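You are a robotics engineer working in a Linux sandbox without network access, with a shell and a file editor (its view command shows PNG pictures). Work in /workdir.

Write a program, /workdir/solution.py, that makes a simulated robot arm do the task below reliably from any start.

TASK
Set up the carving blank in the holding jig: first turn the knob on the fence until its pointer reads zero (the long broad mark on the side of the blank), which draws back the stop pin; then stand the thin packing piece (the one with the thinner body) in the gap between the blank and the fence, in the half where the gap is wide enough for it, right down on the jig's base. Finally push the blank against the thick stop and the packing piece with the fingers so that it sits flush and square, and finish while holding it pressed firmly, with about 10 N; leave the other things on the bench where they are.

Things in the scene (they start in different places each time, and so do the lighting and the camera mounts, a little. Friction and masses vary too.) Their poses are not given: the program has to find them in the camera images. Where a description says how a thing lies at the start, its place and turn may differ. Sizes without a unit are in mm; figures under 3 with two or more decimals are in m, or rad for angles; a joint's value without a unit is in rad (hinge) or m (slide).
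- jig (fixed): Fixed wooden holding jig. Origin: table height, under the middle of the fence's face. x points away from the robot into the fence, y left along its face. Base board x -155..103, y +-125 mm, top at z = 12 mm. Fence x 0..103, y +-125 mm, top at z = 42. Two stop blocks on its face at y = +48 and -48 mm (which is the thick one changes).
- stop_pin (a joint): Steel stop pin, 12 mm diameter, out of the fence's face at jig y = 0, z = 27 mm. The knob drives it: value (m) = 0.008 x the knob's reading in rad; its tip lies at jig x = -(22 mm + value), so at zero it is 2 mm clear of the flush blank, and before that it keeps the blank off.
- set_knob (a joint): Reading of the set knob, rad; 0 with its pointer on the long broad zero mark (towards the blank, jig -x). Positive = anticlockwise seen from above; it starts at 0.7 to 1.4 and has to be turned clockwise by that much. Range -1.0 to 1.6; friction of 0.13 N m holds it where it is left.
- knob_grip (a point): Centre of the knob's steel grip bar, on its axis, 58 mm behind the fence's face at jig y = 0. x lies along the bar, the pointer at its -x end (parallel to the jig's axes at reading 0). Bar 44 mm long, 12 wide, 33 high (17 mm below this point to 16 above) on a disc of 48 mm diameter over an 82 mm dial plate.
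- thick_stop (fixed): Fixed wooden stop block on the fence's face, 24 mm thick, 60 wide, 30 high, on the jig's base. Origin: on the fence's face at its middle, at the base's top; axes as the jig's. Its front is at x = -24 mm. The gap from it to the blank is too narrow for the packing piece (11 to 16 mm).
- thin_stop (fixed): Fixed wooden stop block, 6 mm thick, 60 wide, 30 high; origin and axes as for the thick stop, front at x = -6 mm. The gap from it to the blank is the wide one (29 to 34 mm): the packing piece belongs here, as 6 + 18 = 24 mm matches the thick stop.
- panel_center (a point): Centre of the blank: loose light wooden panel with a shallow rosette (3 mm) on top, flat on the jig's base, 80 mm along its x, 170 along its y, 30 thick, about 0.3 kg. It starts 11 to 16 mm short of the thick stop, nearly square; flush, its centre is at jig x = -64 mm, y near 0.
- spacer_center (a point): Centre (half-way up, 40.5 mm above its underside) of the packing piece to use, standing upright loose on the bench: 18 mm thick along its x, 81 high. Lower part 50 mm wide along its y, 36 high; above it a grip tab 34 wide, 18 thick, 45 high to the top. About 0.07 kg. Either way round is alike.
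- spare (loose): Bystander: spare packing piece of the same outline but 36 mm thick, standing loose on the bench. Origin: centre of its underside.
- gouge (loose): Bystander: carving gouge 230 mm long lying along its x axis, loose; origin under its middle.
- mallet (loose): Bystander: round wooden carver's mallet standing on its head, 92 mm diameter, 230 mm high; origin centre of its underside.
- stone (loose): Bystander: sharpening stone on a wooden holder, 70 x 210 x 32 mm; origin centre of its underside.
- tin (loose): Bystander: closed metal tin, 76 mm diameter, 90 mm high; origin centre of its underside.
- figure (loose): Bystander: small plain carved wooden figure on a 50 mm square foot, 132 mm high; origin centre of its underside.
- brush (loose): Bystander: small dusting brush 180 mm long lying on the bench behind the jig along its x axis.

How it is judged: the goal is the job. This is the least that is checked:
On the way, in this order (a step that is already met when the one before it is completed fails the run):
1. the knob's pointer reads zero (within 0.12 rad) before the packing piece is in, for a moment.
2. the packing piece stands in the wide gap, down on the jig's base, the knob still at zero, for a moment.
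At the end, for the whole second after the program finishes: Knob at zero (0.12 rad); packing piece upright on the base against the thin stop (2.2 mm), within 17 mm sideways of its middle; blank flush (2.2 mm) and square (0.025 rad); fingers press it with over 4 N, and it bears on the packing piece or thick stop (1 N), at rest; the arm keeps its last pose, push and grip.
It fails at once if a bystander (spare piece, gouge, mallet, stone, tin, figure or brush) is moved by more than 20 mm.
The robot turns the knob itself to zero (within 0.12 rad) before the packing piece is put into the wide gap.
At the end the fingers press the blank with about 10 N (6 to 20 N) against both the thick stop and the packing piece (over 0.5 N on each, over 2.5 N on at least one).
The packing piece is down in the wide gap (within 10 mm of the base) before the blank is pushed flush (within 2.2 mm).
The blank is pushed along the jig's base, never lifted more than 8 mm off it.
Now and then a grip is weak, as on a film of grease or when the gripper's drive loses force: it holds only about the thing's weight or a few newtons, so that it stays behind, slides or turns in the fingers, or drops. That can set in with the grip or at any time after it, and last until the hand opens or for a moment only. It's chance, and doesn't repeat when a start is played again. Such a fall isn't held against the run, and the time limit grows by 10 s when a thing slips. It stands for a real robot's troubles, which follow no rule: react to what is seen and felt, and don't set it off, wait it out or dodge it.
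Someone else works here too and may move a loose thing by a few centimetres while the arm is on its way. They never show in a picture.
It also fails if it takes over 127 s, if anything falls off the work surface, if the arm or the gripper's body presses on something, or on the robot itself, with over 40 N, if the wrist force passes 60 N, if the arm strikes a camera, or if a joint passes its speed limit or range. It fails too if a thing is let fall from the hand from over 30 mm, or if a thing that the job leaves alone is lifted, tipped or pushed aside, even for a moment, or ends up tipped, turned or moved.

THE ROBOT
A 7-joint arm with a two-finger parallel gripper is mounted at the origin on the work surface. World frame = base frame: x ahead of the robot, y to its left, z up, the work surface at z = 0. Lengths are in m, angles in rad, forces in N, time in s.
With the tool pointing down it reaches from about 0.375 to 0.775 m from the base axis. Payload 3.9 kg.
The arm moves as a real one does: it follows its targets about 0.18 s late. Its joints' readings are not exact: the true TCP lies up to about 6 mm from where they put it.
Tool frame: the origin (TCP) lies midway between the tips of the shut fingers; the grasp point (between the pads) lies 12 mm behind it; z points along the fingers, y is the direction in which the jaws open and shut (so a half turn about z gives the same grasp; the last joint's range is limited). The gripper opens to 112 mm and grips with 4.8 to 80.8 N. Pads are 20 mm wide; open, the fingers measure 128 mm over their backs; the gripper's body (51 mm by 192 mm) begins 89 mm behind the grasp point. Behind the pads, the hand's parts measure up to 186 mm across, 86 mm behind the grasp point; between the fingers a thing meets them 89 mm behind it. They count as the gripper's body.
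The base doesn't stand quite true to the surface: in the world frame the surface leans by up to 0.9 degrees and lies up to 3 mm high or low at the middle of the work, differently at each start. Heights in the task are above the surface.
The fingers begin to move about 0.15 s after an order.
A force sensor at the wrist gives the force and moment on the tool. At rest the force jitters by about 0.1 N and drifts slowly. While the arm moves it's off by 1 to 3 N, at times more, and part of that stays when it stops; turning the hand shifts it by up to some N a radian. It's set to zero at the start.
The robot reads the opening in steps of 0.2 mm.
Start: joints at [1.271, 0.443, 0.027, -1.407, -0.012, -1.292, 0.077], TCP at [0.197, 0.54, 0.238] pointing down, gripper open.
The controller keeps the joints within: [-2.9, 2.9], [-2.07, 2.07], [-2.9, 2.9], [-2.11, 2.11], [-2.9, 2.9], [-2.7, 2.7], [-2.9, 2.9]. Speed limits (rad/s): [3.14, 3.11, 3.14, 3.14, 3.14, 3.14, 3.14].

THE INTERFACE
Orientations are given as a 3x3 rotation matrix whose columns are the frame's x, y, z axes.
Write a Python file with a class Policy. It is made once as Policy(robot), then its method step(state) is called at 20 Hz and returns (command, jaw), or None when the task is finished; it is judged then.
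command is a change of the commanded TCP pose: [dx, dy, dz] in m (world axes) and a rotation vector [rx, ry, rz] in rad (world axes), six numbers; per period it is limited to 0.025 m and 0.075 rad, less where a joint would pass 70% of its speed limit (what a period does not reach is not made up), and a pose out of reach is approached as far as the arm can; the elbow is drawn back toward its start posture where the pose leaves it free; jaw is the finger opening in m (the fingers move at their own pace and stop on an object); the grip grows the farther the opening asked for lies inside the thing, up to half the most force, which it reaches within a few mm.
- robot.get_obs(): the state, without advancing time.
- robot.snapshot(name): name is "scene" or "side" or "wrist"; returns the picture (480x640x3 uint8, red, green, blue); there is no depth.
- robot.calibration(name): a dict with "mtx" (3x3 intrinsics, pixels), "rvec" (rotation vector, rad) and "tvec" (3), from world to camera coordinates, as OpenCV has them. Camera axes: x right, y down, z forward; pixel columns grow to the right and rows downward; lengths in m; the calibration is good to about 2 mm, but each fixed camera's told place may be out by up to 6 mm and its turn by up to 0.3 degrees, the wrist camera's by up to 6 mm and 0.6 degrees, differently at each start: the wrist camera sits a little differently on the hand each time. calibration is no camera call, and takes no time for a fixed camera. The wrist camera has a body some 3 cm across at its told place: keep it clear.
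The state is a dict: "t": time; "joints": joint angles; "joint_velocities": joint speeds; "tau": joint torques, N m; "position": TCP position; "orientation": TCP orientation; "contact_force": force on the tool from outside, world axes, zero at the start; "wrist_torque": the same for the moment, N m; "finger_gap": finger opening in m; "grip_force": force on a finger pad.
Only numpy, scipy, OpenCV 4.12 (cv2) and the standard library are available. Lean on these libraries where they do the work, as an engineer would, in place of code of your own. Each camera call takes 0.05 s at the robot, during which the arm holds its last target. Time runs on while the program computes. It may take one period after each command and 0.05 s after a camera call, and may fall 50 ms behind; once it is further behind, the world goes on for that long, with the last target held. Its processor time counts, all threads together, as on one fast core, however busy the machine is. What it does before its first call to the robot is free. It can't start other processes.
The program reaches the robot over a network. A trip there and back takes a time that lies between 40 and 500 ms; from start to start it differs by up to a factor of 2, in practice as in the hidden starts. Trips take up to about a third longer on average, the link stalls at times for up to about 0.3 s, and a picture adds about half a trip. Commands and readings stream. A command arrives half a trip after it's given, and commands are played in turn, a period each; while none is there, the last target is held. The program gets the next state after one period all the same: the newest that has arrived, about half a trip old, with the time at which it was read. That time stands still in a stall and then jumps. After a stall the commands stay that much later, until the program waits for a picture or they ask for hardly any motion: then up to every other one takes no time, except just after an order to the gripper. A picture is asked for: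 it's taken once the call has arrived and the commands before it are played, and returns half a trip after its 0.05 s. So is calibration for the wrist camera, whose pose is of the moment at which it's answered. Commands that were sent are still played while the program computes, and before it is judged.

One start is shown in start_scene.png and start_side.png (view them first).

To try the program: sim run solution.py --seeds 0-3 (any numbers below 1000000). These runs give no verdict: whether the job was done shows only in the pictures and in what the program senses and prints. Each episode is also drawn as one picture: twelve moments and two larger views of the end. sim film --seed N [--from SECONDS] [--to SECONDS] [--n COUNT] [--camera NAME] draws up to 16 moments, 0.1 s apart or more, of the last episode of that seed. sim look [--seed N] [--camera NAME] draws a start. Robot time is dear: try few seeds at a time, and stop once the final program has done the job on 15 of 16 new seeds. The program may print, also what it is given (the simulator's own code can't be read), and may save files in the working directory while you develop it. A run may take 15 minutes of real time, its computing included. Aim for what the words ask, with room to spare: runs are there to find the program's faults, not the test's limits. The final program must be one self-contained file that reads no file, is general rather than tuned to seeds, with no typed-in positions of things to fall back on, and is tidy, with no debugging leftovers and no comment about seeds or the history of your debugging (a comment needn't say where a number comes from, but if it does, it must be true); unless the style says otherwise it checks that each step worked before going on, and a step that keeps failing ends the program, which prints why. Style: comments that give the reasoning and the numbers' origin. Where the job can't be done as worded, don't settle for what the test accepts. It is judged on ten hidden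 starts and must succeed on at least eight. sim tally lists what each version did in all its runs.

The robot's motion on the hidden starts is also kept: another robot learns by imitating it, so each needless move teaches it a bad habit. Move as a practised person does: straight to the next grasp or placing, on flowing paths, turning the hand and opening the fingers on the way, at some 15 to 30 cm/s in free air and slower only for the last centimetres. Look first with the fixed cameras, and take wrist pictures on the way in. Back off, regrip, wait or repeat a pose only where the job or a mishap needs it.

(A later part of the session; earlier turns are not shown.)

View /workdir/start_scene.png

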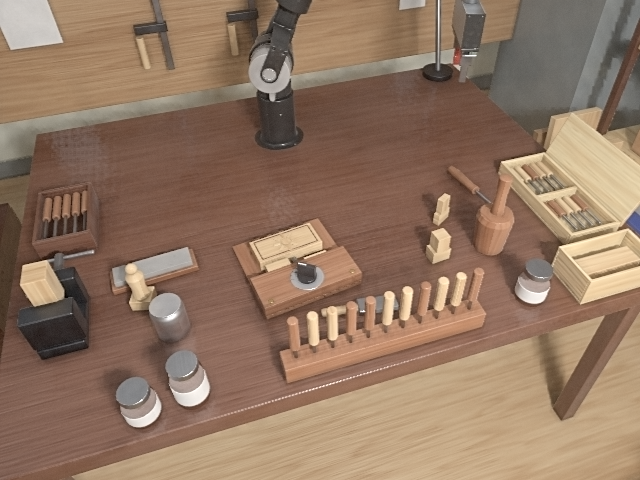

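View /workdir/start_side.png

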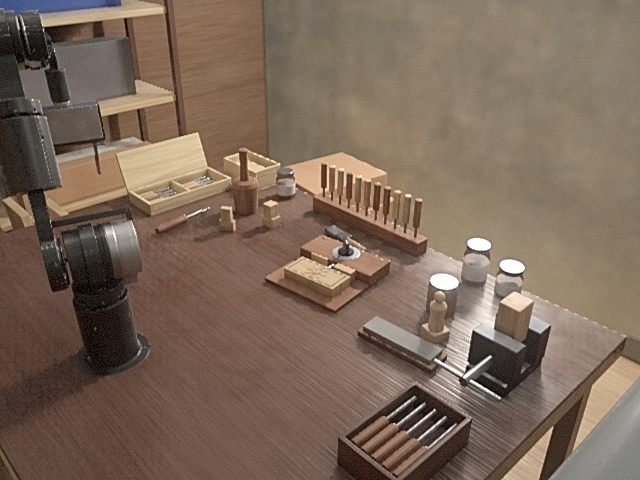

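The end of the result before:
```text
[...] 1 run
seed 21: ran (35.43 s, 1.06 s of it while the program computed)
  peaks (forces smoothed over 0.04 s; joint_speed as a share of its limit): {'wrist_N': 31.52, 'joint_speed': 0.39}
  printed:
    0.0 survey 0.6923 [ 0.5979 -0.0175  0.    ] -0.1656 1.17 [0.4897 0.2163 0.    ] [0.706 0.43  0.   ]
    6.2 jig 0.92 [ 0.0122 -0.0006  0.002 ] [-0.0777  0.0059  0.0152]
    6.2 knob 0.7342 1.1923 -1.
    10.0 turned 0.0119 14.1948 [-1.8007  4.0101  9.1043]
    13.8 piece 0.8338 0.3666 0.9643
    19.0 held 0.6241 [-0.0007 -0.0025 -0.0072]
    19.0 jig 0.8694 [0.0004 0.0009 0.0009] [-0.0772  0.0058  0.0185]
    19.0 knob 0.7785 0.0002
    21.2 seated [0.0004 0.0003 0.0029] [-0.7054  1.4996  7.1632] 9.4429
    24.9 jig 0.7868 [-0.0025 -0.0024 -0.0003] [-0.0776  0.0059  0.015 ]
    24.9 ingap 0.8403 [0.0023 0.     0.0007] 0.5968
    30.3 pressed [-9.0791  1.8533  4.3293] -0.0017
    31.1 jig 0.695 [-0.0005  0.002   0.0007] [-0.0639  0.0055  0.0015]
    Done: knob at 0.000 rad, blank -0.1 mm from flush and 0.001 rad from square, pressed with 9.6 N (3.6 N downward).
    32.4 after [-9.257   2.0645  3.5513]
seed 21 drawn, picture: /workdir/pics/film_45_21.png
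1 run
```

```bash
cd /workdir && wc vis.py body.py && cat vis.py
```

```bash
cd /workdir && sed -n 1,420p body.py
```

```bash
cd /workdir && sed -n '421,$p' body.py
```

```text
  266  1572 12240 vis.py
  844  5603 43900 body.py
 1110  7175 56140 total
"""Set up the carving blank in its jig: zero the knob, stand the packing piece in, press the blank home.

The fixed cameras tell roughly where things are. Their errors and the arm's add up to 2 cm, so
on the way in to each step a wrist picture is taken and the known shapes are fitted to its edges;
that places them relative to the hand to a millimetre or two.

The arm is stiff and its force readings arrive half a second late, so no reflex can make a fast
contact safe. Contacts are therefore slow, and made with a grip light enough to slide first.
Units are m, rad, N and s; shapes are given in mm.
"""
import functools
import itertools
from collections import deque

import cv2
import numpy as np
from scipy import ndimage
from scipy.spatial.transform import Rotation, Slerp

MM = 1e-3
UP = np.array([0.0, 0.0, 1.0])
inv = np.linalg.inv


# ---------------------------------------------------------------- poses (4x4 matrices)

def pose(position=(0, 0, 0), rotvec=(0, 0, 0)):
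    T = np.eye(4)
    T[:3, :3] = cv2.Rodrigues(np.array(rotvec, float))[0]
    T[:3, 3] = position
    return T


def planar(x, y, yaw, z=0.0):
    return pose((x, y, z), (0, 0, yaw))


def apply(T, points):
    return np.asarray(points) @ T[:3, :3].T + T[:3, 3]


def yaw_of(T):
    return np.arctan2(T[1, 0], T[0, 0])


def wrap(angle):
    return (angle + np.pi) % (2 * np.pi) - np.pi


def downward(position, yaw):
    return pose(position, (0, 0, yaw)) @ pose(rotvec=(np.pi, 0, 0))


def raised(T, height):
    return pose(height * UP) @ T


def turn_between(start, end):
    return Rotation.from_matrix(end[:3, :3] @ start[:3, :3].T).as_rotvec()


def turned(T, rotvec, position):
    """T turned by a rotation vector in world axes, and put at a position."""
    result = pose(rotvec=rotvec) @ T
    result[:3, 3] = position
    return result


def part_way(start, end, share):
    return turned(start, share * turn_between(start, end), start[:3, 3] + share * (end - start)[:3, 3])


# ---------------------------------------------------------------- shapes

class Shape:
    """Boxes ((x0, x1), (y0, y1), (z0, z1)) and flat outlines drawn on top of them, in mm.

    Kept as points along the edges, each with its direction and the normals of the two faces
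    that meet there, which tell whether the edge faces a camera.
    """

    def __init__(self, boxes=(), outlines=(), spacing=4.0):
        self.boxes = np.array(boxes, float).reshape(-1, 3, 2) * MM
        rows, axes = [], np.eye(3)

        def add_edge(a, b, normal_a, normal_b, others=()):
            length = np.linalg.norm(b - a)
            count = max(1, round(length / (spacing * MM)))
            for share in (np.arange(count) + 0.5) / count:
                p = a + share * (b - a)
                # Where two boxes join there is no edge to be seen.
                if not any(np.all((p > o[:, 0] - 1e-5) & (p < o[:, 1] + 1e-5)) for o in others):
                    rows.append([p, (b - a) / length, normal_a, normal_b])

        for n, box in enumerate(self.boxes):
            others = np.delete(self.boxes, n, axis=0)
            for k, side_i, side_j in itertools.product(range(3), (0, 1), (0, 1)):
                i, j = (k + 1) % 3, (k + 2) % 3
                base = axes[i] * box[i, side_i] + axes[j] * box[j, side_j]
                add_edge(base + axes[k] * box[k, 0], base + axes[k] * box[k, 1],
                         axes[i] * (2 * side_i - 1), axes[j] * (2 * side_j - 1), others)
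        for outline in outlines:
            corners = np.array(outline, float) * MM
            for a, b in zip(corners, np.roll(corners, -1, axis=0)):
                add_edge(a, b, UP, UP)
        self.points, self.along, self.normal_a, self.normal_b = np.array(rows).transpose(1, 0, 2)

    def hides(self, eye, points):
        """Which points lie behind one of the boxes, seen from eye (all in the shape's frame)."""
        ray = (points - eye + 1e-9)[:, None, :, None]
        shrunk = self.boxes + np.array([0.2, -0.2]) * MM    # so that a box spares its own edges
        t = (shrunk - eye[:, None]) / ray
        enter = np.minimum(t[..., 0], t[..., 1]).max(axis=2)
        leave = np.maximum(t[..., 0], t[..., 1]).min(axis=2)
        return ((enter < leave) & (enter < 1) & (leave > 0)).any(axis=1)


def rectangle(x0, x1, y0, y1, z):
    return [(x0, y0, z), (x1, y0, z), (x1, y1, z), (x0, y1, z)]


def circle(x, y, z, radius, corners):
    angles = np.linspace(0, 2 * np.pi, corners, endpoint=False)
    radius /= np.cos(np.pi / corners)       # puts the middles of the sides on the circle
    return [(x + radius * np.cos(a), y + radius * np.sin(a), z) for a in angles]


# ---------------------------------------------------------------- fitting shapes to a picture

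CLEAR_EDGE = 25.0       # grey levels; a higher step counts no more, so no single edge rules a fit
MIN_POINTS = 12         # fewer visible edge points than this fix no pose


class View:
    """A picture with its camera.

    A model is a list of (shape, pose) pairs; build(x) makes one from the unknowns x. With signed,
    only the outline counts, and only where it is brighter inside; otherwise every edge does.
    """

    def __init__(self, image, intrinsics, camera_pose, occluders=()):
        self.image = image.astype(np.float32)
        self.intrinsics, self.camera_pose = intrinsics, camera_pose
        self.to_camera = inv(camera_pose)
        self.eye = camera_pose[:3, 3]
        self.occluders = list(occluders)

    def mixed(self, weights):
        """The same view in one channel, a weighted sum of red, green and blue."""
        return View(self.image @ np.float32(weights), self.intrinsics, self.camera_pose,
                    self.occluders)

    def project(self, points):
        p = apply(self.to_camera, points) @ self.intrinsics.T
        return p[..., :2] / p[..., 2:]

    def colours(self, pixels):
        pixels = pixels.astype(np.float32)
        return cv2.remap(self.image, pixels[..., 0], pixels[..., 1], cv2.INTER_LINEAR,
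                         borderMode=cv2.BORDER_REPLICATE)

    def sees(self, points, model=()):
        pixels = self.project(points)
        seen = np.all((pixels > 4) & (pixels < np.array(self.image.shape[1::-1]) - 5), axis=1)
        for shape, T in list(model) + self.occluders:
            back = inv(T)
            seen &= ~shape.hides(apply(back, self.eye), apply(back, points))
        return seen

    def edges(self, model, outline_only=False):
        """The model's visible edge points: which they are, their pixels, their outward normals."""
        columns = []
        for shape, T in model:
            to_eye = apply(inv(T), self.eye) - shape.points
            a = (shape.normal_a * to_eye).sum(axis=1) > 0
            b = (shape.normal_b * to_eye).sum(axis=1) > 0
            columns.append((a ^ b if outline_only else a | b, apply(T, shape.points),
                            shape.along @ T[:3, :3].T,
                            np.where(a[:, None], shape.normal_a, shape.normal_b) @ T[:3, :3].T,
                            np.where(a[:, None], shape.normal_b, shape.normal_a) @ T[:3, :3].T))
        facing, points, along, _, outward = map(np.concatenate, zip(*columns))
        chosen = np.flatnonzero(facing)
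        chosen = chosen[self.sees(points[chosen], model)]
        pixels = self.project(points[chosen])
        tangent = self.project(points[chosen] + MM * along[chosen]) - pixels
        normal = tangent[:, ::-1] * (1, -1) / (np.linalg.norm(tangent, axis=1)[:, None] + 1e-9)
        out = self.project(points[chosen] + MM * outward[chosen]) - pixels
        normal[(normal * out).sum(axis=1) < 0] *= -1
        return chosen, pixels, normal

    def contrast(self, pixels, normal, reach, signed):
        """Edge strength at -reach..reach pixels along each normal (signed: brighter inside)."""
        across = np.arange(-reach - 2, reach + 3)[None, :, None] * normal[:, None]
        tangent = (normal[:, ::-1] * (1, -1))[:, None]
        line = sum(self.colours(pixels[:, None] + across + k * tangent) for k in (-1.5, 0, 1.5)) / 3
        # Two pixels on each side: a step counts in full, the wood's thin grain lines hardly.
        step = (line[:, :-4] + line[:, 1:-3] - line[:, 3:-1] - line[:, 4:]) / 2
        step = np.atleast_3d(step)
        return np.maximum(step.mean(axis=2), 0) if signed else np.sqrt((step ** 2).mean(axis=2))

    def linearise(self, build, x, signed):
        """Visible edges of build(x): pixels, normals, and the pixels' change per unit of x."""
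        chosen, pixels, normal = self.edges(build(x), signed)
        slopes = []
        for dx in np.eye(len(x)) * 1e-4:
            moved = np.concatenate([apply(T, shape.points) for shape, T in build(x + dx)])[chosen]
            slopes.append((self.project(moved) - pixels) / 1e-4)
        return pixels, normal, np.array(slopes)

    @functools.cached_property
    def gradient(self):
        """Brightness gradient, scaled so that a sharp step gives about its own height."""
        grey = self.image if self.image.ndim == 2 else cv2.cvtColor(self.image, cv2.COLOR_RGB2GRAY)
        grey = cv2.GaussianBlur(grey, (0, 0), 1.0)
        return cv2.merge([cv2.Sobel(grey, cv2.CV_32F, *d, scale=0.4) for d in ((1, 0), (0, 1))])

    def discount(self, model):
        """Let the edges of things already known count for nothing in search and score."""
        _, pixels, normal = self.edges(model)
        half = 7 * normal[:, ::-1] * (1, -1)
        strokes = np.rint(np.stack([pixels - half, pixels + half], axis=1)).astype(np.int32)
        cv2.polylines(self.gradient, list(strokes), False, (0, 0), 4)

    def search(self, build, x, grids, signed=False):
        """Best of x + (every combination of the offsets in grids): its edge score (0..1), and it."""
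        x = np.array(x, float)
        pixels, normal, slopes = self.linearise(build, x, signed)
        if len(pixels) < MIN_POINTS:
            return 0.0, x
        offsets = np.stack(np.meshgrid(*grids), axis=-1).reshape(-1, len(x))
        places = (pixels + np.tensordot(offsets, slopes, 1)).astype(np.float32)
        gradient = cv2.remap(self.gradient, places, None, cv2.INTER_NEAREST)
        normal = normal.astype(np.float32) / -CLEAR_EDGE
        step = gradient[..., 0] * normal[:, 0] + gradient[..., 1] * normal[:, 1]
        scores = np.tanh(step if signed else np.abs(step)).mean(axis=1)
        return float(scores.max()), x + offsets[scores.argmax()]

    def score(self, model, signed=False):
        return self.search(lambda _: model, [0], [[0]], signed)[0]

    def fit(self, build, x, sigma, reaches=(5, 3, 2), signed=False):
        """Pull the edges of build(x) onto the picture's; sigma says how far from 0 x may be.

        Returns the share of the visible edges that were found within a pixel, and x.
        """
        x, prior = np.array(x, float), np.diag(1 / np.array(sigma, float))
        for reach in reaches:
            pixels, normal, slopes = self.linearise(build, x, signed)
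            if len(pixels) < MIN_POINTS:
                return 0.0, x
            slopes = (slopes * normal).sum(axis=2).T
            strength = self.contrast(pixels, normal, reach + 1, signed)
            left, middle, right = strength[:, :-2], strength[:, 1:-1], strength[:, 2:]
            nearness = np.exp(-0.5 * (np.arange(-reach, reach + 1) / reach) ** 2)
            peaks = np.where((middle >= left) & (middle > right), middle, 0)
            best = np.arange(len(pixels)), (peaks * nearness).argmax(axis=1)
            bend = np.minimum(left[best] - 2 * middle[best] + right[best], -1e-3)
            miss = best[1] - reach + np.clip((left[best] - right[best]) / (2 * bend), -0.5, 0.5)
            trust = np.tanh(peaks[best] / CLEAR_EDGE)
            dx = np.zeros(len(x))
            for scale in np.geomspace(reach, reach / 4, 5):     # least squares, Cauchy weights
                weight = trust / np.hypot(1, (miss - slopes @ dx) / scale)
                dx = np.linalg.lstsq(np.vstack([slopes * weight[:, None], prior]),
                                     np.r_[miss * weight, -prior @ x], rcond=None)[0]
            x += dx
        return np.mean((np.abs(miss - slopes @ dx) < 1) & (peaks[best] > CLEAR_EDGE / 3)), x
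```

```text


# ---------------------------------------------------------------- the things (mm, from the task)

def piece_shape(thickness):
    x = (-thickness / 2, thickness / 2)
    creases = [[(x[0], y, 36), (x[1], y, 36)] for y in (-17, 17)]
    return Shape([(x, (-25, 25), (0, 36)), (x, (-17, 17), (36, 81))], creases)


def stops_shape(wide_side):
    thin, thick = 48 * wide_side, -48 * wide_side
    return Shape([((-6, 0), (thin - 30, thin + 30), (12, 42)),
                  ((-24, 0), (thick - 30, thick + 30), (12, 42))])


# The heights of the dial plate and of the knob's bar, the bar's white stripe, the blank's dark
# inlay and the pads' outline are not in the task; they were measured in wrist pictures.
JIG = Shape([((-155, 103), (-125, 125), (0, 12)), ((0, 103), (-125, 125), (12, 42))],
            [circle(58, 0, 43, 41, 48)], spacing=7)
STOPS = {side: stops_shape(side) for side in (1, -1)}
KNOB = Shape([((-22, 22), (-6, 6), (0, 33))], [rectangle(-21.5, 0.2, -2, 2, 33.3)], spacing=2)
BLANK = Shape([((-40, 40), (-85, 85), (0, 30))], spacing=6)
INLAY = Shape([], [rectangle(-x, x, -y, y, 30.3) for x, y in ((31.7, 73.9), (34.7, 76.9))], spacing=12)
PIECE, SPARE = piece_shape(18), piece_shape(36)
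PAD = Shape([((-9.2, 9.2), (-0.9, 0.9), (-55, -2))], spacing=1.5)
# Generous boxes round a finger and the gripper's body, to leave out what they hide.
FINGER = Shape([((-12, 12), (-5.5, 5.5), (-45, 1)), ((-15, 15), (-5.5, 12), (-100, -35)),
                ((-22, 22), (-5.5, 45), (-110, -96))], spacing=99)
HAND_BODY = Shape([((-18, 18), (-100, 100), (-150, -99))], spacing=99)

BASE_TOP, FENCE_TOP = 12 * MM, 42 * MM
KNOB_FOOT = np.array([58, 0, 52]) * MM      # in the jig's frame; the bar is 33 mm high
BLANK_START_X = -77.5 * MM                  # middle of the range in which its centre starts
BLANK_FLUSH_X = -64 * MM
BLANK_HALF = 40 * MM
STOP_Y, THIN_STOP_X = 48 * MM, -6 * MM
PIECE_THICKNESS, PIECE_HEIGHT, TAB_WIDTH, BAR_WIDTH = 18 * MM, 81 * MM, 34 * MM, 12 * MM
# How the piece can rest, with its centre over the origin: upright, on a wide face, or on a
# narrow one, where it leans 10 degrees onto its tab. In the gap it can also lean on either wall.
UPRIGHT = np.eye(4)
ON_FACE = pose((-40.5 * MM, 0, 9 * MM), (0, np.pi / 2, 0))
ON_EDGE = pose((0, 40.5 * MM, 31 * MM), (np.radians(100), 0, 0))
LEANING = [pose((-40.5 * MM * np.sin(a), 0, 9 * MM * np.sin(a)), (0, a, 0)) for a in (0.3, 0.4, 0.5)]
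MAX_REACH = 0.79                            # 0.775 m and the fixed cameras' error

# Colour channels (weights of red, green, blue) in which a thing stands out from the bench.
PALE = (0, 1.6, -1.2)       # light wood: yellowish, unlike glare on the dark red bench
YELLOW = (0, 2, -1.8)       # the same by hue more than brightness, for its shaded sides close up
ORANGE = (1, 0, -1)         # the mallet's darker wood
RED = (1, -1.5, 0)          # the finger pads


def span(half, step):
    return np.arange(-round(half / step), round(half / step) + 1) * step


def best_of(results):
    return max(results, key=lambda result: result[0])


def knob_pose(jig, reading):
    return jig @ pose(KNOB_FOOT, (0, 0, reading))


def blank_pose(jig, blank):
    return jig @ planar(*blank, z=BASE_TOP)


# ---------------------------------------------------------------- the fixed cameras

def find_jig(view):
    """Match a painted plan of the jig to a plan view of the bench, then fit its edges."""
    cell, half = 7.5 * MM, 0.15
    xs, ys = np.arange(0.2, 1.0, cell), np.arange(-0.7, 0.7, cell)
    X, Y = np.meshgrid(xs, ys, indexing="ij")
    plan = view.colours(view.project(np.dstack([X, Y, np.full_like(X, FENCE_TOP)])))
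    U, V = np.meshgrid(span(half, cell), span(half, cell), indexing="ij")
    matches = []
    for yaw in span(0.75, 0.125):       # its x axis points away from the robot
        x = (np.cos(yaw) * U + np.sin(yaw) * V) / MM
        y = (np.cos(yaw) * V - np.sin(yaw) * U) / MM
        # Typical colours; the match ignores the overall brightness and contrast.
        paint = np.full(U.shape + (3,), (115, 85, 75), np.float32)              # bench
        paint[(x > -130) & (x < 120) & (abs(y) < 125)] = (185, 130, 100)        # base, fence
        paint[(abs(x + 78) < 40) & (abs(y) < 85)] = (225, 185, 145)             # blank
        paint[np.hypot(x - 58, y) < 41] = (160, 160, 160)                       # dial
        paint[np.hypot(x - 50, y) < 24] = (65, 65, 65)                          # knob
        _, score, _, (col, row) = cv2.minMaxLoc(cv2.matchTemplate(plan, paint, cv2.TM_CCOEFF_NORMED))
        matches.append((score, planar(xs[row] + half, ys[col] + half, yaw)))
    rough = best_of(matches)[1]

    def build(x):
        jig = rough @ planar(*x)
        return [(JIG, jig), (BLANK, blank_pose(jig, (BLANK_START_X, 0, 0)))]

    _, x = view.search(build, (0, 0, 0), [span(0.016, 0.002), span(0.012, 0.002), span(0.1, 0.02)])
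    quality, x = view.fit(build, x, (0.02, 0.02, 0.1), (3, 2))
    return quality, rough @ planar(*x)


def levelled(view, weights, jig):
    """One colour channel, scaled by the blank's top so that a dim picture counts as a bright one."""
    view = view.mixed(weights)
    top = [(BLANK_START_X + x, y, FENCE_TOP) for x in span(0.03, 0.01) for y in span(0.07, 0.01)]
    view.image *= 120 / np.median(view.colours(view.project(apply(jig, [top]))))
    return view


def standing_things(views, weights, jig, inside, outside, count):
    """The likeliest places on the bench for a thing of a given outline, with their scores.

    inside and outside are probe points (sideways, up; mm) on the thing and just off it.
    """
    X, Y = np.meshgrid(np.arange(0.25, 0.85, 0.006), np.arange(-0.65, 0.65, 0.006), indexing="ij")
    ground = np.dstack([X, Y, 0 * X])
    votes = []
    for view in views:
        view = levelled(view, weights, jig)
        view.image = cv2.blur(view.image, (3, 3))
        sideways = np.cross(ground - view.eye, UP)
        sideways /= np.linalg.norm(sideways, axis=2)[..., None]
        on, off = ([view.colours(view.project(ground + MM * (s * sideways + z * UP))) for s, z in probes]
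                   for probes in (inside, outside))
        votes.append(np.min(on, axis=0) - np.mean(off, axis=0))
    # The two cameras can disagree by a centimetre, so the second votes for its neighbours too.
    score = votes[0] + ndimage.maximum_filter(votes[1], 5)
    score[over_jig(jig, ground, 0.015)] = -np.inf
    peaks = score == ndimage.maximum_filter(score, 9)
    order = np.argsort(-score[peaks])[:count]
    return list(zip(score[peaks][order], ground[peaks][order]))


def over_jig(jig, points, margin):
    local = apply(inv(jig), points)
    return (abs(local[..., 0] + 0.026) < 0.129 + margin) & (abs(local[..., 1]) < 0.125 + margin)


def match_upright(view, shape, place, grid, step=np.pi / 10):
    """Score and pose of an upright piece near place, by its outline in a one-channel view."""
    def build(x):
        return [(shape, pose(place) @ planar(*x))]

    _, x = best_of(view.search(build, (0, 0, yaw), [grid, grid, [0]], signed=True)
                   for yaw in np.arange(0, np.pi, step))
    _, x = view.fit(build, x, (0.1, 0.1, 9), (3, 2, 2), signed=True)
    return view.score(build(x), signed=True), build(x)[0][1]


def find_pieces(views, jig):
    """Candidate poses of the thin packing piece, likeliest first."""
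    places = standing_things(views, PALE, jig, [(0, 5), (0, 25), (0, 50), (0, 75)],
                             [(-42, 15), (42, 15), (-35, 65), (35, 65), (0, 115), (0, -35)], 5)
    view, grid, ranked = levelled(views[0], PALE, jig), span(0.021, 0.003), []
    for vote, place in places:
        if np.hypot(*place[:2]) < MAX_REACH:
            thin, piece = match_upright(view, PIECE, place, grid)
            thick, _ = match_upright(view, SPARE, place, grid)
            # A good fit counts, so does a better one than the spare's, and the votes a little.
            ranked.append((thin + 0.5 * (thin - thick) + 0.003 * vote, piece))
    return [piece for _, piece in sorted(ranked, key=lambda entry: -entry[0])]


def newly_pale(before, after, jig):
    """Where light wood has appeared between two scene pictures, largest patch first."""
    gain = levelled(after, PALE, jig).image - levelled(before, PALE, jig).image
    yellow = after.mixed((0, 1, -1)).image > 20         # not the grey arm or its red pads
    changed = ((cv2.blur(gain, (3, 3)) > 20) & yellow).astype(np.uint8)
    changed = cv2.morphologyEx(changed, cv2.MORPH_OPEN, np.ones((3, 3), np.uint8))
    _, _, stats, centres = cv2.connectedComponentsWithStats(changed)
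    places = []
    for area, centre in sorted(zip(stats[1:, cv2.CC_STAT_AREA], centres[1:]), key=lambda e: -e[0]):
        if area > 40:       # the piece covers about 300 pixels
            ray = after.camera_pose[:3, :3] @ np.linalg.solve(after.intrinsics, np.r_[centre, 1])
            places.append(after.eye + ray * (0.025 - after.eye[2]) / ray[2])
    return places


def find_mallet(views, jig, near):
    """Where the mallet stands if it is near a place: the only thing as high as the wrist camera."""
    head = [(0, 20), (-30, 30), (30, 30), (-30, 90), (30, 90)]
    handle = [(0, 150), (0, 180), (0, 205)]
    around = [(-60, 30), (60, 30), (-60, 90), (60, 90), (-35, 210), (35, 210), (0, -65)]
    places = standing_things(views, ORANGE, jig, head + handle, around, 2)
    return next((p for _, p in places if 0.07 < np.linalg.norm(p - near) < 0.35), None)


# ---------------------------------------------------------------- the wrist camera

def true_mount(image, intrinsics, mount, gap):
    """Correct the camera's told place on the hand (up to 6 mm out) by where it sees the pads."""
    view = View(image, intrinsics, mount).mixed(RED)

    def build(x):
        return [(PAD, pose(x) @ pose((0, side * (gap / 2 + 0.9 * MM), 0))) for side in (1, -1)]

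    _, x = view.search(build, (0, 0, 0), [span(0.009, 0.001)] * 2 + [span(0.008, 0.002)], signed=True)
    quality, x = view.fit(build, x, (0.005,) * 3, (3, 2, 2), signed=True)
    return quality, pose(-x) @ mount


def hand_model(hand, gap):
    finger = pose((0, gap / 2 + 4.5 * MM, 0))
    return [(HAND_BODY, hand), (FINGER, hand @ finger), (FINGER, hand @ planar(0, 0, np.pi) @ finger)]


def fit_jig(view, jig, blank, wide_side):
    """Refit the jig (all six freedoms) and the blank on it (x, y, turn)."""
    stops = [STOPS[wide_side]] if wide_side else []

    def build(x):
        moved = jig @ pose(x[:3], x[3:6])
        return ([(shape, moved) for shape in [JIG] + stops]
                + [(shape, blank_pose(moved, blank + x[6:])) for shape in (BLANK, INLAY)])

    # Before the first wrist picture, the scene camera's and the arm's errors add up to 2 cm or so.
    grid = span(0.009, 0.0015) if wide_side else span(0.03, 0.002)
    x = np.zeros(9)
    _, x[:3] = view.search(lambda shift: build(np.r_[shift, x[3:]])[:-2], x[:3],
                           [grid, grid, span(0.005 if wide_side else 0.01, 0.005)])
    sigma = (0.02, 0.02, 0.02, 0.02, 0.02, 0.1, 0.02, 0.02, 0.1)
    _, x[:6] = view.fit(lambda fixed: build(np.r_[fixed, x[6:]])[:-2], x[:6], sigma[:6], (6, 4))
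    # The blank is loose, so it is looked for afresh.
    _, x[6:] = view.search(lambda loose: build(np.r_[x[:6], loose])[-2:], x[6:],
                           [span(0.02, 0.001), span(0.024, 0.002), span(0.06, 0.02)])
    quality, x = view.fit(build, x, sigma, (3, 2, 2))
    return quality, jig @ pose(x[:3], x[3:6]), blank + x[6:]


def find_wide_side(view, jig):
    """+1 or -1: the half of the jig (y) with the thin stop, where the dark base shows."""
    view, tones = view.mixed(PALE), []
    for side in (1, -1):
        top = apply(jig, [(x * MM, side * y * MM, FENCE_TOP)
                          for x in (-11, -14, -17, -20) for y in range(22, 76, 3)])
        seen = view.sees(top)
        tones.append(np.median(view.colours(view.project(top[None, seen if seen.any() else ~seen]))))
    return 1 if tones[0] < tones[1] else -1


def read_knob(view, jig):
    def build(x):
        return [(KNOB, knob_pose(jig, 0) @ planar(*x))]

    # The turn is too large to be linearised at once, so it is searched in slices.
    _, x = best_of(view.search(build, (0, 0, reading), [span(0.001, 0.001)] * 2 + [span(0.08, 0.02)])
                   for reading in np.arange(-0.32, 1.6, 0.16))
    quality, x = view.fit(build, x, (0.001, 0.001, 9), (2, 2))
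    return quality, x[2]


def refine_upright(view, piece, reach_x, reach_y):
    """Fit all the edges of an upright piece that stands within those distances of a pose."""
    def build(x):
        return [(PIECE, piece @ pose(x[:3], (0, 0, x[3])))]

    grids = [span(reach_x, 0.001), span(reach_y, 0.001), [0], [0]]
    _, x = best_of(view.search(build, (0, 0, 0, turn), grids) for turn in span(0.24, 0.08))
    # So small a thing says little about its distance: it is held to the bench's height.
    quality, x = view.fit(build, x, (0.05, 0.05, 0.0015, 9), (3, 2, 2))
    return quality, build(x)[0][1]


def find_standing_piece(view, place):
    """The thin piece, upright on the bench within 6 cm of a place, or None."""
    yellow = view.mixed(YELLOW)
    _, piece = match_upright(yellow, PIECE, place, span(0.06, 0.003), np.pi / 16)
    quality, piece = refine_upright(view, piece, 0.014, 0.014)
    as_thin = yellow.score([(PIECE, piece)], signed=True)
    as_spare, _ = match_upright(yellow, SPARE, piece[:3, 3], span(0.012, 0.003))
    note('piece', as_thin, as_spare, quality, view=view, model=[(PIECE, piece)])
    return piece if quality > 0.5 and as_thin > max(0.4, as_spare) else None


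def find_fallen_piece(view, place, jig, known):
    """The piece at rest in any way, on the bench or the jig, within 5 cm of a place, or None."""
    any_turn = np.arange(0, 2 * np.pi, np.pi / 16)
    along_gap = yaw_of(jig) + np.r_[span(0.1, 0.1), np.pi + span(0.1, 0.1)]
    free = [(UPRIGHT, any_turn[:16]), (ON_FACE, any_turn), (ON_EDGE, any_turn)]
    ways = []       # the height of what it rests on, how it rests, and the turns to try
    if not over_jig(jig, place, -0.05):
        ways += [(0.0, *way) for way in free]
    if over_jig(jig, place, 0.05):
        ways += [(level, *way) for level in (BASE_TOP, FENCE_TOP) for way in free]
        ways += [(BASE_TOP, rest, along_gap) for rest in LEANING]
    view.discount(known)
    yellow, pale = view.mixed(YELLOW), view.mixed(PALE)
    wide, near, results = span(0.051, 0.003), span(0.009, 0.001), []
    for level, rest, turns in ways:
        def build(x):
            # x: place and turn, then height and tilt, which are free to differ a little.
            return [(PIECE, pose((place[0], place[1], jig[2, 3] + level + x[3]))
                     @ planar(*x[:3]) @ pose(rotvec=(x[4], x[5], 0)) @ rest)]

        def flat(x):
            return build(np.r_[x, 0, 0, 0])

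        # On the bench its outline stands out; on the jig's wood only its edges tell.
        coarse, signed = (view, False) if level else (yellow, True)
        _, x = best_of(coarse.search(flat, (0, 0, turn), [wide, wide, [0]], signed) for turn in turns)
        _, x = view.search(flat, x, [near, near, span(0.09, 0.03)])
        quality, x = view.fit(build, np.r_[x, 0, 0, 0], (0.1, 0.1, 9, 0.002, 0.02, 0.03), (4, 3, 2, 2))
        outline = (pale if level else yellow).score(build(x), signed=True)
        results.append(((quality + view.score(build(x)) + outline) / 3, build(x)[0][1]))
    score, piece = best_of(results)
    note('fallen', [r[0] for r in results], piece[:3, 3], piece[:3, 2], view=view, model=[(PIECE, piece)])
    return piece if score > 0.5 else None


def fit_held_piece(view, hand, grasp):
    """The piece's pose in the hand. Between flat pads it can only slide along them and turn."""
    view = View(view.image, view.intrinsics, view.camera_pose, [(HAND_BODY, hand)])
    pivot = pose((0, 0, -0.02))

    def slipped(x):
        return pivot @ pose((x[0], 0, x[1]), (0, x[2], 0)) @ inv(pivot) @ grasp

    def build(x):
        return [(PIECE, hand @ slipped(x))]

    def refine(x, sigma):
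        _, x = view.fit(build, x, sigma, (3, 2, 2))
        return view.score(build(x)), x

    _, x = view.search(build, (0, 0, 0), [span(0.004, 0.0005), span(0.004, 0.001), [0]])
    score, x = refine(x, (0.004, 0.002, 0.01))
    # Seen edge on, a slide with a turn can look much like no slip at all. So a slip is believed
    # only if the piece is plainly not where it was gripped, and fits clearly better elsewhere.
    if score < 0.62:
        grids = [span(0.006, 0.001), span(0.005, 0.001), span(0.05, 0.025)]
        _, other = best_of(view.search(build, (0, slide, turn), grids)
                           for slide in (0, 0.01, 0.02, 0.03) for turn in span(0.125, 0.125))
        other_score, other = refine(other, (0.005, 0.05, 0.1))
        note('other', other_score, other)
        if other_score > score + 0.08:
            x = other
    note('held', score, x, view=view, model=build(x))
    return slipped(x)


# ---------------------------------------------------------------- the robot

PERIOD = 0.05
TRAVEL, APPROACH = 0.28, 0.14       # m/s in free air, and down between things
TURN_SPEED = 1.25                   # rad/s, under the controller's 1.5 so that no step is clipped
BLEND = np.hanning(11)[1:-1] / np.hanning(11).sum()     # rounds starts, stops and corners
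WRIST_RANGE = 2.6                   # rad either side of "camera outward"; the last joint has 2.9
FULLY_OPEN = 0.112
FINGER_HALF_WIDTH = 8.5 * MM        # at the tip; found from where a push meets the stops
# How far inside a thing the opening is asked for. The grip was measured at 36 N per mm: 40 N
# (the most), 13 N and 9 N. A held thing slides at about twice its grip, which caps what the arm
# can press into the bench or the knob. At 13 N the 20 mm pads give twice the knob's 0.13 N m.
FIRM, MODERATE, LIGHT = 8 * MM, 0.35 * MM, 0.25 * MM
PRESS_FORCE = 10.0
TRIES = 4


class Failed(Exception):
    """The job cannot go on; the message says why."""


def note(*a, **k): pass
class Policy:
    """The job is one generator; each yield is one control period."""

    def __init__(self, robot):
        cv2.setNumThreads(1)        # processor time counts over all threads
        self.robot = robot
        self.state = self.target = self.sent = None
        self.jaw = FULLY_OPEN
        self.force_zero = np.zeros(3)
        self.intrinsics = self.mount = None                 # of the wrist camera
        self.first_scene = self.jig = self.wide_side = self.mallet = self.pick_place = None
        self.blank = np.array([BLANK_START_X, 0.0, 0.0])    # x, y, turn on the jig
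        self.reading = None                                 # of the knob
        self.candidates = []                                # poses the piece may have, likeliest first
        self.script = self.job()

    def step(self, state):
        self.state = state
        if self.target is None:
            self.target = self.sent = self.hand()
        try:
            next(self.script)
        except StopIteration:
            return None
        except Failed as reason:
            print(f"Stopped: {reason}.")
            return None
        command = np.r_[self.target[:3, 3] - self.sent[:3, 3], turn_between(self.sent, self.target)]
        self.sent = self.target
        return command, self.jaw

    def job(self):
        self.survey()
        yield from self.zero_knob()
        yield from self.insert_piece()
        yield from self.press_blank()

    # ------------------------------------------------------------ senses

    def hand(self):
        T = pose(self.state["position"])
        T[:3, :3] = self.state["orientation"]
        return T

    def distance_left(self):
        return np.linalg.norm(self.target[:3, 3] - self.state["position"])

    def force(self):
        return self.state["contact_force"] - self.force_zero

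    def holds(self, width):
        return self.state["grip_force"] > 3 and abs(self.state["finger_gap"] - width) < 1 * MM

    def camera(self, name):
        told = self.robot.calibration(name)
        return np.array(told["mtx"]), inv(pose(np.ravel(told["tvec"]), np.ravel(told["rvec"])))

    def fixed_view(self, name):
```

```text
        return View(self.robot.snapshot(name), *self.camera(name))

    def survey(self):
        views = [self.fixed_view("scene"), self.fixed_view("side")]
        self.first_scene = views[0]
        # The arm is at rest, so the wrist camera's told pose gives its told place on the hand.
        self.intrinsics, camera_pose = self.camera("wrist")
        self.mount = inv(self.hand()) @ camera_pose
        quality, self.jig = find_jig(views[0])
        if quality < 0.35:
            raise Failed("the jig is not to be seen")
        # A rough reading, from 0.7 to 1.4, so that the hand can turn to it on the way.
        _, (_, _, self.reading) = views[0].search(
            lambda x: [(KNOB, knob_pose(self.jig, 0) @ planar(*x))], (0, 0, 1.05),
            [span(0.004, 0.002)] * 2 + [span(0.36, 0.06)])
        self.candidates = find_pieces(views, self.jig)
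        if not self.candidates:
            raise Failed("no packing piece is to be seen within reach")
        self.mallet = find_mallet(views, self.jig, self.candidates[0][:3, 3])
        note('survey', quality, self.jig[:3, 3], yaw_of(self.jig), self.reading, self.candidates[0][:3, 3], self.mallet)

    def wrist_view(self):
        image = self.robot.snapshot("wrist")
        self.state = self.robot.get_obs()
        hand, gap = self.hand(), self.state["finger_gap"]
        if not self.wide_side:      # the first picture: the pads are wide apart, the best baseline
            quality, self.mount = true_mount(image, self.intrinsics, self.mount, gap)
            if quality < 0.4:
                raise Failed("the finger pads are not where the wrist camera should see them")
        return View(image, self.intrinsics, hand @ self.mount, hand_model(hand, gap))

    def look(self):
        """A wrist picture in free air, where the force sensor's drift can be zeroed too.

        The hand's pose is read after the picture, so the arm must have arrived: from full speed
        it takes 0.35 s to come within half a millimetre of its target.
        """
        yield from self.pause(0.35)
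        yield from self.wait_for(lambda: self.distance_left() < 0.008, 1.0)
        view = self.wrist_view()
        self.force_zero = self.state["contact_force"].copy()
        # Motion that the controller cut short is not made up; count on from where the arm is.
        if self.distance_left() > 0.004 or np.linalg.norm(turn_between(self.hand(), self.target)) > 0.02:
            note('resync', self.distance_left(), turn_between(self.hand(), self.target))
            self.target = self.sent = self.hand()
        return view

    def refit_jig(self, view):
        """The arm's readings are off by a different amount in each posture, so each step refits."""
        quality, jig, blank = fit_jig(view, self.jig, self.blank, self.wide_side)
        note('jig', quality, jig[:3, 3] - self.jig[:3, 3], blank, view=view, model=[(JIG, jig), (BLANK, blank_pose(jig, blank))])
        if quality < 0.45:
            raise Failed("the jig's edges do not fit the wrist picture")
        if not self.wide_side:      # the first fit; the pieces share the scene camera's error
            self.candidates = [pose((jig - self.jig)[:3, 3]) @ T for T in self.candidates]
            self.wide_side = find_wide_side(view, jig)
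        self.jig, self.blank = jig, blank

    # ------------------------------------------------------------ motions

    def pause(self, seconds):
        for _ in range(round(seconds / PERIOD)):
            yield

    def wait_for(self, condition, seconds):
        for _ in range(round(seconds / PERIOD)):
            if condition():
                return True
            yield
        return False

    def shift(self, offset):
        self.target = pose(offset) @ self.target

    def move(self, *legs, unless=lambda: False):
        """Flow through legs of (pose, speed[, opening from that leg on]); False if cut short."""
        poses, times = [self.target], [0.0]
        for goal, speed, *_ in legs:
            length = np.linalg.norm((goal - poses[-1])[:3, 3])
            angle = np.linalg.norm(turn_between(poses[-1], goal) * (1.6, 1.6, 1))   # tilts swing the arm
            times.append(times[-1] + max(length / speed, angle / TURN_SPEED, PERIOD))
            poses.append(goal)
        # Straight legs at constant speed, smoothed by a moving average over 0.45 s.
        poses, width = np.array(poses), len(BLEND)
        clock = np.clip(np.arange(2 - width, times[-1] / PERIOD + width) * PERIOD, 0, times[-1])
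        places = np.array([np.interp(clock, times, poses[:, k, 3]) for k in range(3)]).T
        turns = Slerp(times, Rotation.from_matrix(poses[:, :3, :3]))(clock)
        for n in range(len(clock) - width + 1):
            leg = legs[max(np.searchsorted(times, clock[n + width // 2]) - 1, 0)]
            if len(leg) > 2:
                self.jaw = leg[2]
            before, window = self.target, slice(n, n + width)
            self.target = pose(BLEND @ places[window], turns[window].mean(BLEND).as_rotvec())
            yield
            if unless():
                last_step = (self.target - before)[:3, 3]
                for share in (0.8, 0.6, 0.4, 0.2):      # brake smoothly
                    self.shift(share * last_step)
                    yield
                return False
        return True

    def feel_down(self, floor, speed):
        """Sink until something pushes back (the sensor wanders by 1 to 3 N), or to the floor."""
        while self.target[2, 3] > floor:
            if self.force()[2] > 3:
                self.shift((self.hand() - self.target)[2, 3] * UP)      # take back the overrun
                return
            self.shift(-speed * PERIOD * UP)
            yield

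    def close_on(self, width):
        self.jaw = width - MODERATE
        return (yield from self.wait_for(lambda: self.holds(width), 1.8))

    def release(self, opening):
        self.jaw = opening
        yield from self.pause(0.4)      # the fingers start 0.15 s late and need about 0.2 s

    def on_jig(self, x, y, z, turn=0.0):
        return downward(apply(self.jig, (x, y, z)), yaw_of(self.jig) + turn)

    def way_up(self):
        """Legs straight up until the fingertips clear the piece in the jig, the highest thing on it.

        The arm swerves by some millimetres when it starts briskly, hence the gentle first leg.
        """
        rise = self.jig[2, 3] + BASE_TOP + PIECE_HEIGHT + 0.018 - self.target[2, 3]
        if rise < 0.012:
            return []
        return [(raised(self.target, 0.01), 0.07), (raised(self.target, rise), 0.2)]

    def awkwardness(self, hand):
        """Cost of a hand pose: the last joint's travel, and more if it or the camera has no room."""
        def last_joint(T):
            return wrap(yaw_of(T) - np.arctan2(T[1, 3], T[0, 3]))

        travel = abs(last_joint(hand) - last_joint(self.target))
        camera = (hand @ self.mount)[:2, 3]
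        crowded = self.mallet is not None and np.linalg.norm(camera - self.mallet[:2]) < 0.08
        return travel + 4 * crowded + 9 * (abs(last_joint(hand)) > WRIST_RANGE or travel > 2.8)

    def handier(self, hand):
        """Of a grasp and its half turn about the fingers, the less awkward."""
        return min(hand, hand @ planar(0, 0, np.pi), key=self.awkwardness)

    # ------------------------------------------------------------ step 1: the knob

    def zero_knob(self):
        x, y, foot = KNOB_FOOT
        for _ in range(TRIES):
            # From 4 cm above the bar the camera sees the dial, the fence and both stops.
            yield from self.move(*self.way_up(), (self.on_jig(x, y, foot + 0.073, self.reading), TRAVEL))
            view = yield from self.look()
            self.refit_jig(view)
            quality, self.reading = read_knob(view, self.jig)
            note('knob', quality, self.reading, self.wide_side, view=view, model=[(KNOB, knob_pose(self.jig, self.reading))])
            if abs(self.reading) < 0.04:
                return
            # Fingertips 12 mm above the disc, so they never drag on it; 21 mm of bar is left to hold.
            grip = self.on_jig(x, y, foot + 0.012, self.reading)
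            yield from self.move((raised(grip, 0.04), APPROACH, 0.034), (grip, APPROACH))
            at_zero = (yield from self.close_on(BAR_WIDTH)) and (yield from self.turn_knob())
            yield from self.release(0.06)
            if at_zero:
                return
            print("The knob did not follow the fingers; taking it again.")
        raise Failed("the knob does not follow the fingers to zero")

    def turn_knob(self):
        """Turn the gripped bar to zero; True if it is still flat between the pads there.

        A bar that lags by 0.05 rad holds the 20 mm pads 1 mm farther apart.
        """
        # Closing on the fixed bar has pulled the hand onto its axis: turn about where it is now.
        goal = downward(np.r_[self.state["position"][:2], self.target[2, 3]], yaw_of(self.jig))
        yield from self.move((goal, APPROACH))
        arrived = yield from self.wait_for(lambda: abs(turn_between(self.hand(), goal)[2]) < 0.02, 1.5)
        self.reading = 0.0
        note('turned', self.state["finger_gap"], self.state["grip_force"], self.force())
        return arrived and self.state["finger_gap"] < BAR_WIDTH + 1 * MM

    # ------------------------------------------------------------ step 2: the packing piece

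    def insert_piece(self):
        for _ in range(TRIES):
            grasp = yield from self.pick_piece()
            # The grip is made firm once the piece is off the bench. 10 cm up it clears the spare
            # and the knob; it stops 45 mm above the fence, in case it has slid in the fingers.
            carried = yield from self.move((raised(self.target, 0.02), APPROACH),
                                           (raised(self.target, 0.10), TRAVEL, PIECE_THICKNESS - FIRM),
                                           (raised(self.seat_for(grasp), 0.075), TRAVEL),
                                           unless=self.piece_lost)
            view = (yield from self.look()) if carried else None
            if view is None or self.piece_lost():
                print("The piece slipped from the fingers; looking for it.")
                yield from self.trace_piece()
                continue
            grasp = fit_held_piece(view, self.hand(), grasp)
            view.occluders.append((PIECE, self.hand() @ grasp))
            self.refit_jig(view)
            quality, self.reading = read_knob(view, self.jig)
            note('knob', quality, self.reading)
            if quality > 0.5 and abs(self.reading) > 0.09:
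                print("The knob is off zero; putting the piece back to turn it again.")
                back = pose(self.pick_place, (0, 0, yaw_of(self.candidates[0]))) @ inv(grasp)
                yield from self.move((raised(back, 0.10), TRAVEL))
                yield from self.set_down(back, PIECE_THICKNESS)
                yield from self.zero_knob()
                continue
            if THIN_STOP_X - self.blank_face() < PIECE_THICKNESS + 3 * MM:
                raise Failed("the gap is too narrow for the packing piece")
            yield from self.set_down(self.seat_for(grasp), PIECE_THICKNESS)
            if (yield from self.piece_is_in()):
                return
            print("The piece does not stand in the gap; looking for it.")
            yield from self.trace_piece(apply(self.jig, (-0.02, self.wide_side * STOP_Y, 0)))
        raise Failed("the packing piece will not go into the gap")

    def piece_lost(self):
        return self.state["finger_gap"] < PIECE_THICKNESS - 3 * MM

    def grasp_for(self, piece):
        """Pads on the wide faces, which centres and squares the piece where the gap is tight.

        The tips stay 44 mm up: above the spare's shoulders, and above the fence once it is in.
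        If it leans, so does the hand, and it grips higher by what the lower finger then dips.
        """
        height = 0.044 + 0.03 * np.linalg.norm(piece[:2, 2])
        return self.handier(piece @ downward((0, 0, height), np.pi / 2))

    def pick_piece(self):
        """Grip the piece upright, standing it up first if need be; returns its pose in the hand."""
        for _ in range(2 * TRIES):
            if not self.candidates:
                raise Failed("the thin packing piece is not to be found")
            expected = self.candidates[0]
            upright = expected[2, 2] > 0.7
            grip = self.grasp_for(expected) if upright else self.lying_grasp(expected)[0]
            # 4 cm above a standing piece: near enough to measure it, high enough to see it if moved.
            hover = raised(grip, 0.08 if upright else 0.12)
            yield from self.move(*self.way_up(), (hover, TRAVEL, 0.06))
            view = yield from self.look()
            untouched = self.pick_place is None
            piece = find_standing_piece(view, expected[:3, 3]) if untouched else None
            if piece is None:
                piece = self.find_fallen(view, apply(expected, (0, 0, PIECE_HEIGHT / 2)))
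            if piece is None:
                self.candidates.pop(0)
                continue
            if untouched:
                self.pick_place = piece[:3, 3]
            self.candidates[0] = piece
            if piece[2, 2] < 0.7:
                yield from self.right_piece(piece)
                continue
            # Only 8 mm to spare on each side, as the spare piece may stand close by.
            grip = self.grasp_for(piece)
            yield from self.move((grip @ pose((0, 0, -0.062)), APPROACH, 0.034), (grip, 0.10))
            if (yield from self.close_on(PIECE_THICKNESS)):
                x, _, z = (inv(self.hand()) @ piece)[:3, 3]
                return downward((x, 0, z), np.pi / 2)
            print("The fingers have no hold on the piece; taking it again.")
            yield from self.release(0.04)
        raise Failed("the fingers keep missing the packing piece")

    def blank_face(self):
        """Jig x of the blank's face opposite the thin stop."""
        x, y, turn = self.blank
        return x + BLANK_HALF - turn * (self.wide_side * STOP_Y - y)

    def seat_for(self, grasp):
        """The hand's pose with the piece on the base, midway between thin stop and blank."""
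        position = apply(self.jig, ((THIN_STOP_X + self.blank_face()) / 2, self.wide_side * STOP_Y, BASE_TOP))
        return min((pose(position, (0, 0, yaw_of(self.jig) + half)) @ inv(grasp) for half in (0, np.pi)),
                   key=self.awkwardness)

    def set_down(self, seat, width):
        """Lower the piece with a light grip, by feel over the last 3 mm (its height is known to 4)."""
        yield from self.move((raised(seat, 0.045), APPROACH, width - LIGHT),
                             (raised(seat, 0.012), APPROACH), (raised(seat, 0.003), 0.04))
        yield from self.feel_down(seat[2, 3] - 0.009, 0.007)
        note('seated', self.hand()[:3, 3] - seat[:3, 3], self.force(), self.state["grip_force"])
        yield from self.release(width + 0.024)

    def piece_is_in(self):
        """Go on towards the push, and look back at the gap from above its starting point."""
        way, hover = self.way_up(), self.behind_blank(0.10)
        # The fingers are quicker than the arm, so they shut only well away from the piece.
        away = part_way(way[-1][0] if way else self.target, hover, 0.4)
        yield from self.move(*way, (away, TRAVEL), (hover, TRAVEL, 0.0))
        view = yield from self.look()
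        self.refit_jig(view)
        middle = np.array([(THIN_STOP_X + self.blank_face()) / 2, self.wide_side * STOP_Y, BASE_TOP])
        quality, piece = refine_upright(view, self.jig @ pose(middle), 0.007, 0.014)
        off = abs((inv(self.jig) @ piece)[:3, 3] - middle)
        note('ingap', quality, off, view.mixed(PALE).score([(PIECE, piece)], True), view=view, model=[(PIECE, piece)])
        return quality > 0.48 and np.all(off < (0.009, 0.014, 0.005))

    # ------------------------------------------------------------ a piece that has fallen

    def trace_piece(self, last_place=None):
        """List where it may be: new light wood in the scene picture, under the hand, or left behind."""
        places = [self.hand()[:3, 3] if last_place is None else last_place, self.candidates[0][:3, 3]]
        self.jaw = 0.06
        yield from self.pause(0.4)      # it is still tumbling
        fresh = newly_pale(self.first_scene, self.fixed_view("scene"), self.jig)
        places = [p for p in fresh if np.linalg.norm((p - places[0])[:2]) < 0.3][:2] + places
        note('trace', *places)
        levels = self.jig[2, 3] + FENCE_TOP * over_jig(self.jig, np.array(places), 0)
        self.candidates = [planar(x, y, yaw_of(self.target) + np.pi / 2, z)
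                           for (x, y, _), z in zip(places, levels)]

    def find_fallen(self, view, place):
        if over_jig(self.jig, place, 0):
            self.refit_jig(view)        # the fall may have shifted the blank
        blank = blank_pose(self.jig, self.blank)
        known = [(JIG, self.jig), (STOPS[self.wide_side], self.jig), (BLANK, blank), (INLAY, blank)]
        return find_fallen_piece(view, place, self.jig, known)

    def lying_grasp(self, piece, lean=0.0):
        """A grasp on the tab of a lying piece, the hand leaning over the tab's end; and its width."""
        on_face = abs(piece[2, 0]) > abs(piece[2, 1])
        across = piece[:3, 1 if on_face else 0]
        # The tips reach the tab's middle; leaning, their lower corner would go 7 mm deeper.
        centre = apply(piece, (0, 0, 0.052)) + 0.005 * np.sin(lean) * UP
        hand = self.handier(downward(centre, np.arctan2(across[1], across[0]) + np.pi / 2))
        axis = np.cross(UP, piece[:3, 2])
        return turned(hand, lean * axis / np.linalg.norm(axis), centre), TAB_WIDTH if on_face else PIECE_THICKNESS

    def right_piece(self, piece):
        """One move towards standing a lying piece up.

        The hand takes it leaning 45 degrees one way and sets it down leaning 45 the other. The arm
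        has the reach and the room for that at about half a metre, leaning across the line to its
        base; so a piece that lies otherwise is first laid that way, near where it was picked.
        """
        bearings = np.arctan2(self.pick_place[1], self.pick_place[0]) + span(0.6, 0.05)
        spots = [np.array([0.5 * np.cos(b), 0.5 * np.sin(b), self.pick_place[2]]) for b in bearings]
        spot = min(spots, key=lambda p: np.linalg.norm(p - self.pick_place) + over_jig(self.jig, p, 0.08))
        sideways = np.cross(UP, spot) / np.linalg.norm(spot[:2])
        centre, tab = apply(piece, (0, 0, PIECE_HEIGHT / 2)), piece[:3, 2]
        ready = np.linalg.norm((centre - spot)[:2]) < 0.03 and abs(tab @ sideways) > 0.9
        grip, width = self.lying_grasp(piece, np.pi / 4 if ready else 0.0)
        # The hand turns above the other things. Its tips end 6 to 9 mm above what the piece lies on,
        # so the last of the way is felt.
        yield from self.move((raised(grip, 0.09), APPROACH, width + 0.02), (raised(grip, 0.012), APPROACH),
                             (raised(grip, 0.004), 0.03))
        yield from self.feel_down(grip[2, 3], 0.004)
        if not (yield from self.close_on(width)):
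            yield from self.release(width + 0.02)
            return
        grasp = inv(self.hand()) @ piece
        if ready:
            axis = np.cross(tab, UP)
            goal = turned(piece, axis / np.linalg.norm(axis) * np.arccos(tab[2]), np.r_[centre[:2], spot[2]])
        else:
            turn = np.arctan2(sideways[1], sideways[0]) - np.arctan2(tab[1], tab[0])
            lowest = apply(piece, PIECE.points)[:, 2].min()
            goal = min((pose(spot, (0, 0, turn + half)) @ pose(-np.r_[centre[:2], lowest]) @ piece
                        for half in (0, np.pi)), key=lambda T: self.awkwardness(T @ inv(grasp)))
        seat, height = goal @ inv(grasp), 0.05 if ready else 0.11
        carried = yield from self.move((raised(self.target, 0.02), APPROACH),
                                       (raised(self.target, height), TRAVEL, width - FIRM),
                                       (raised(seat, height), TRAVEL),
                                       unless=lambda: self.state["finger_gap"] < width - 3 * MM)
        if not carried:
            yield from self.trace_piece()
            return
        if ready:
            yield from self.set_down(seat, width)
        else:       # let go just above the bench: feeling for it would risk the fingertips
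            yield from self.move((raised(seat, 0.02), APPROACH, width - LIGHT), (raised(seat, 0.003), 0.05))
            yield from self.release(width + 0.02)
        self.candidates = [goal]

    # ------------------------------------------------------------ step 3: the blank

    def behind_blank(self, z):
        x, y, turn = self.blank
        return self.on_jig(x + turn * y - BLANK_HALF - FINGER_HALF_WIDTH - 0.009, 0, z)

    def press_blank(self):
        """Push with shut fingers midway between the stops, so the blank squares itself on both."""
        height = BASE_TOP + 0.013
        flush = BLANK_FLUSH_X - BLANK_HALF - FINGER_HALF_WIDTH
        # The wrist gives about 1 mm per 3 N, so 1.5 mm past flush is still a light touch.
        yield from self.move((self.behind_blank(height), APPROACH),
                             (self.on_jig(flush - 0.002, 0, height), 0.035),
                             (self.on_jig(flush + 0.0015, 0, height + 0.0005), 0.01))
        yield from self.pause(0.3)      # until the readings show this last advance
        yield from self.settle_force(0.1)
        note('pressed', self.force(), (self.hand()[:3, 3] - self.on_jig(flush, 0, height)[:3, 3]) @ self.jig[:3, 0])
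        self.refit_jig(self.wrist_view())
        yield from self.settle_force(0.4)
        short, askew = BLANK_FLUSH_X - self.blank[0], self.blank[2]
        if abs(short) > 2 * MM or abs(askew) > 0.02:
            raise Failed(f"the blank sticks {short / MM:.1f} mm short of flush and {askew:.3f} rad askew")
        push, _, down = self.force() @ self.jig[:3, :3] * (-1, 1, 1)
        print(f"Done: knob at {self.reading:.3f} rad, blank {short / MM:.1f} mm from flush and "
              f"{askew:.3f} rad from square, pressed with {push:.1f} N ({down:.1f} N downward).")

    def settle_force(self, hold):
        """Trim the push until it has stayed near PRESS_FORCE for that long.

        As the wrist gives, the fingertips sink and rub the blank downward, so they are raised to
        keep a slight 3 N on it. Each newton of that rubbing adds about 0.3 N of push (measured),
        which is left out so that the push stays right when the rubbing lets go.
        """
        ahead = self.jig[:3, 0]
        unseen = deque([0.0] * 10, maxlen=10)       # advances that the readings do not show yet
        steady = 0.0
        for _ in range(round(15 / PERIOD)):
            push, rub = -self.force() @ ahead, self.force()[2] - 3
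            error = PRESS_FORCE - (push - 0.3 * rub)
            steady = steady + PERIOD if abs(error) < 1.2 and rub < 5 else 0.0
            if steady > hold:
                return
            # 0.4 mm/s per N: more hunts, since the stiffness ranges from 3 to 10 N/mm.
            unseen.append(np.clip(0.4 * MM * (error - 4 / MM * sum(unseen)), -0.003, 0.003) * PERIOD)
            self.shift(unseen[-1] * (ahead + 0.2 * UP) + 0.05 * MM * np.clip(rub, -12, 12) * PERIOD * UP)
            yield
        if abs(error) > 3:
            raise Failed(f"the push will not settle; it stands at {push:.1f} N")
```

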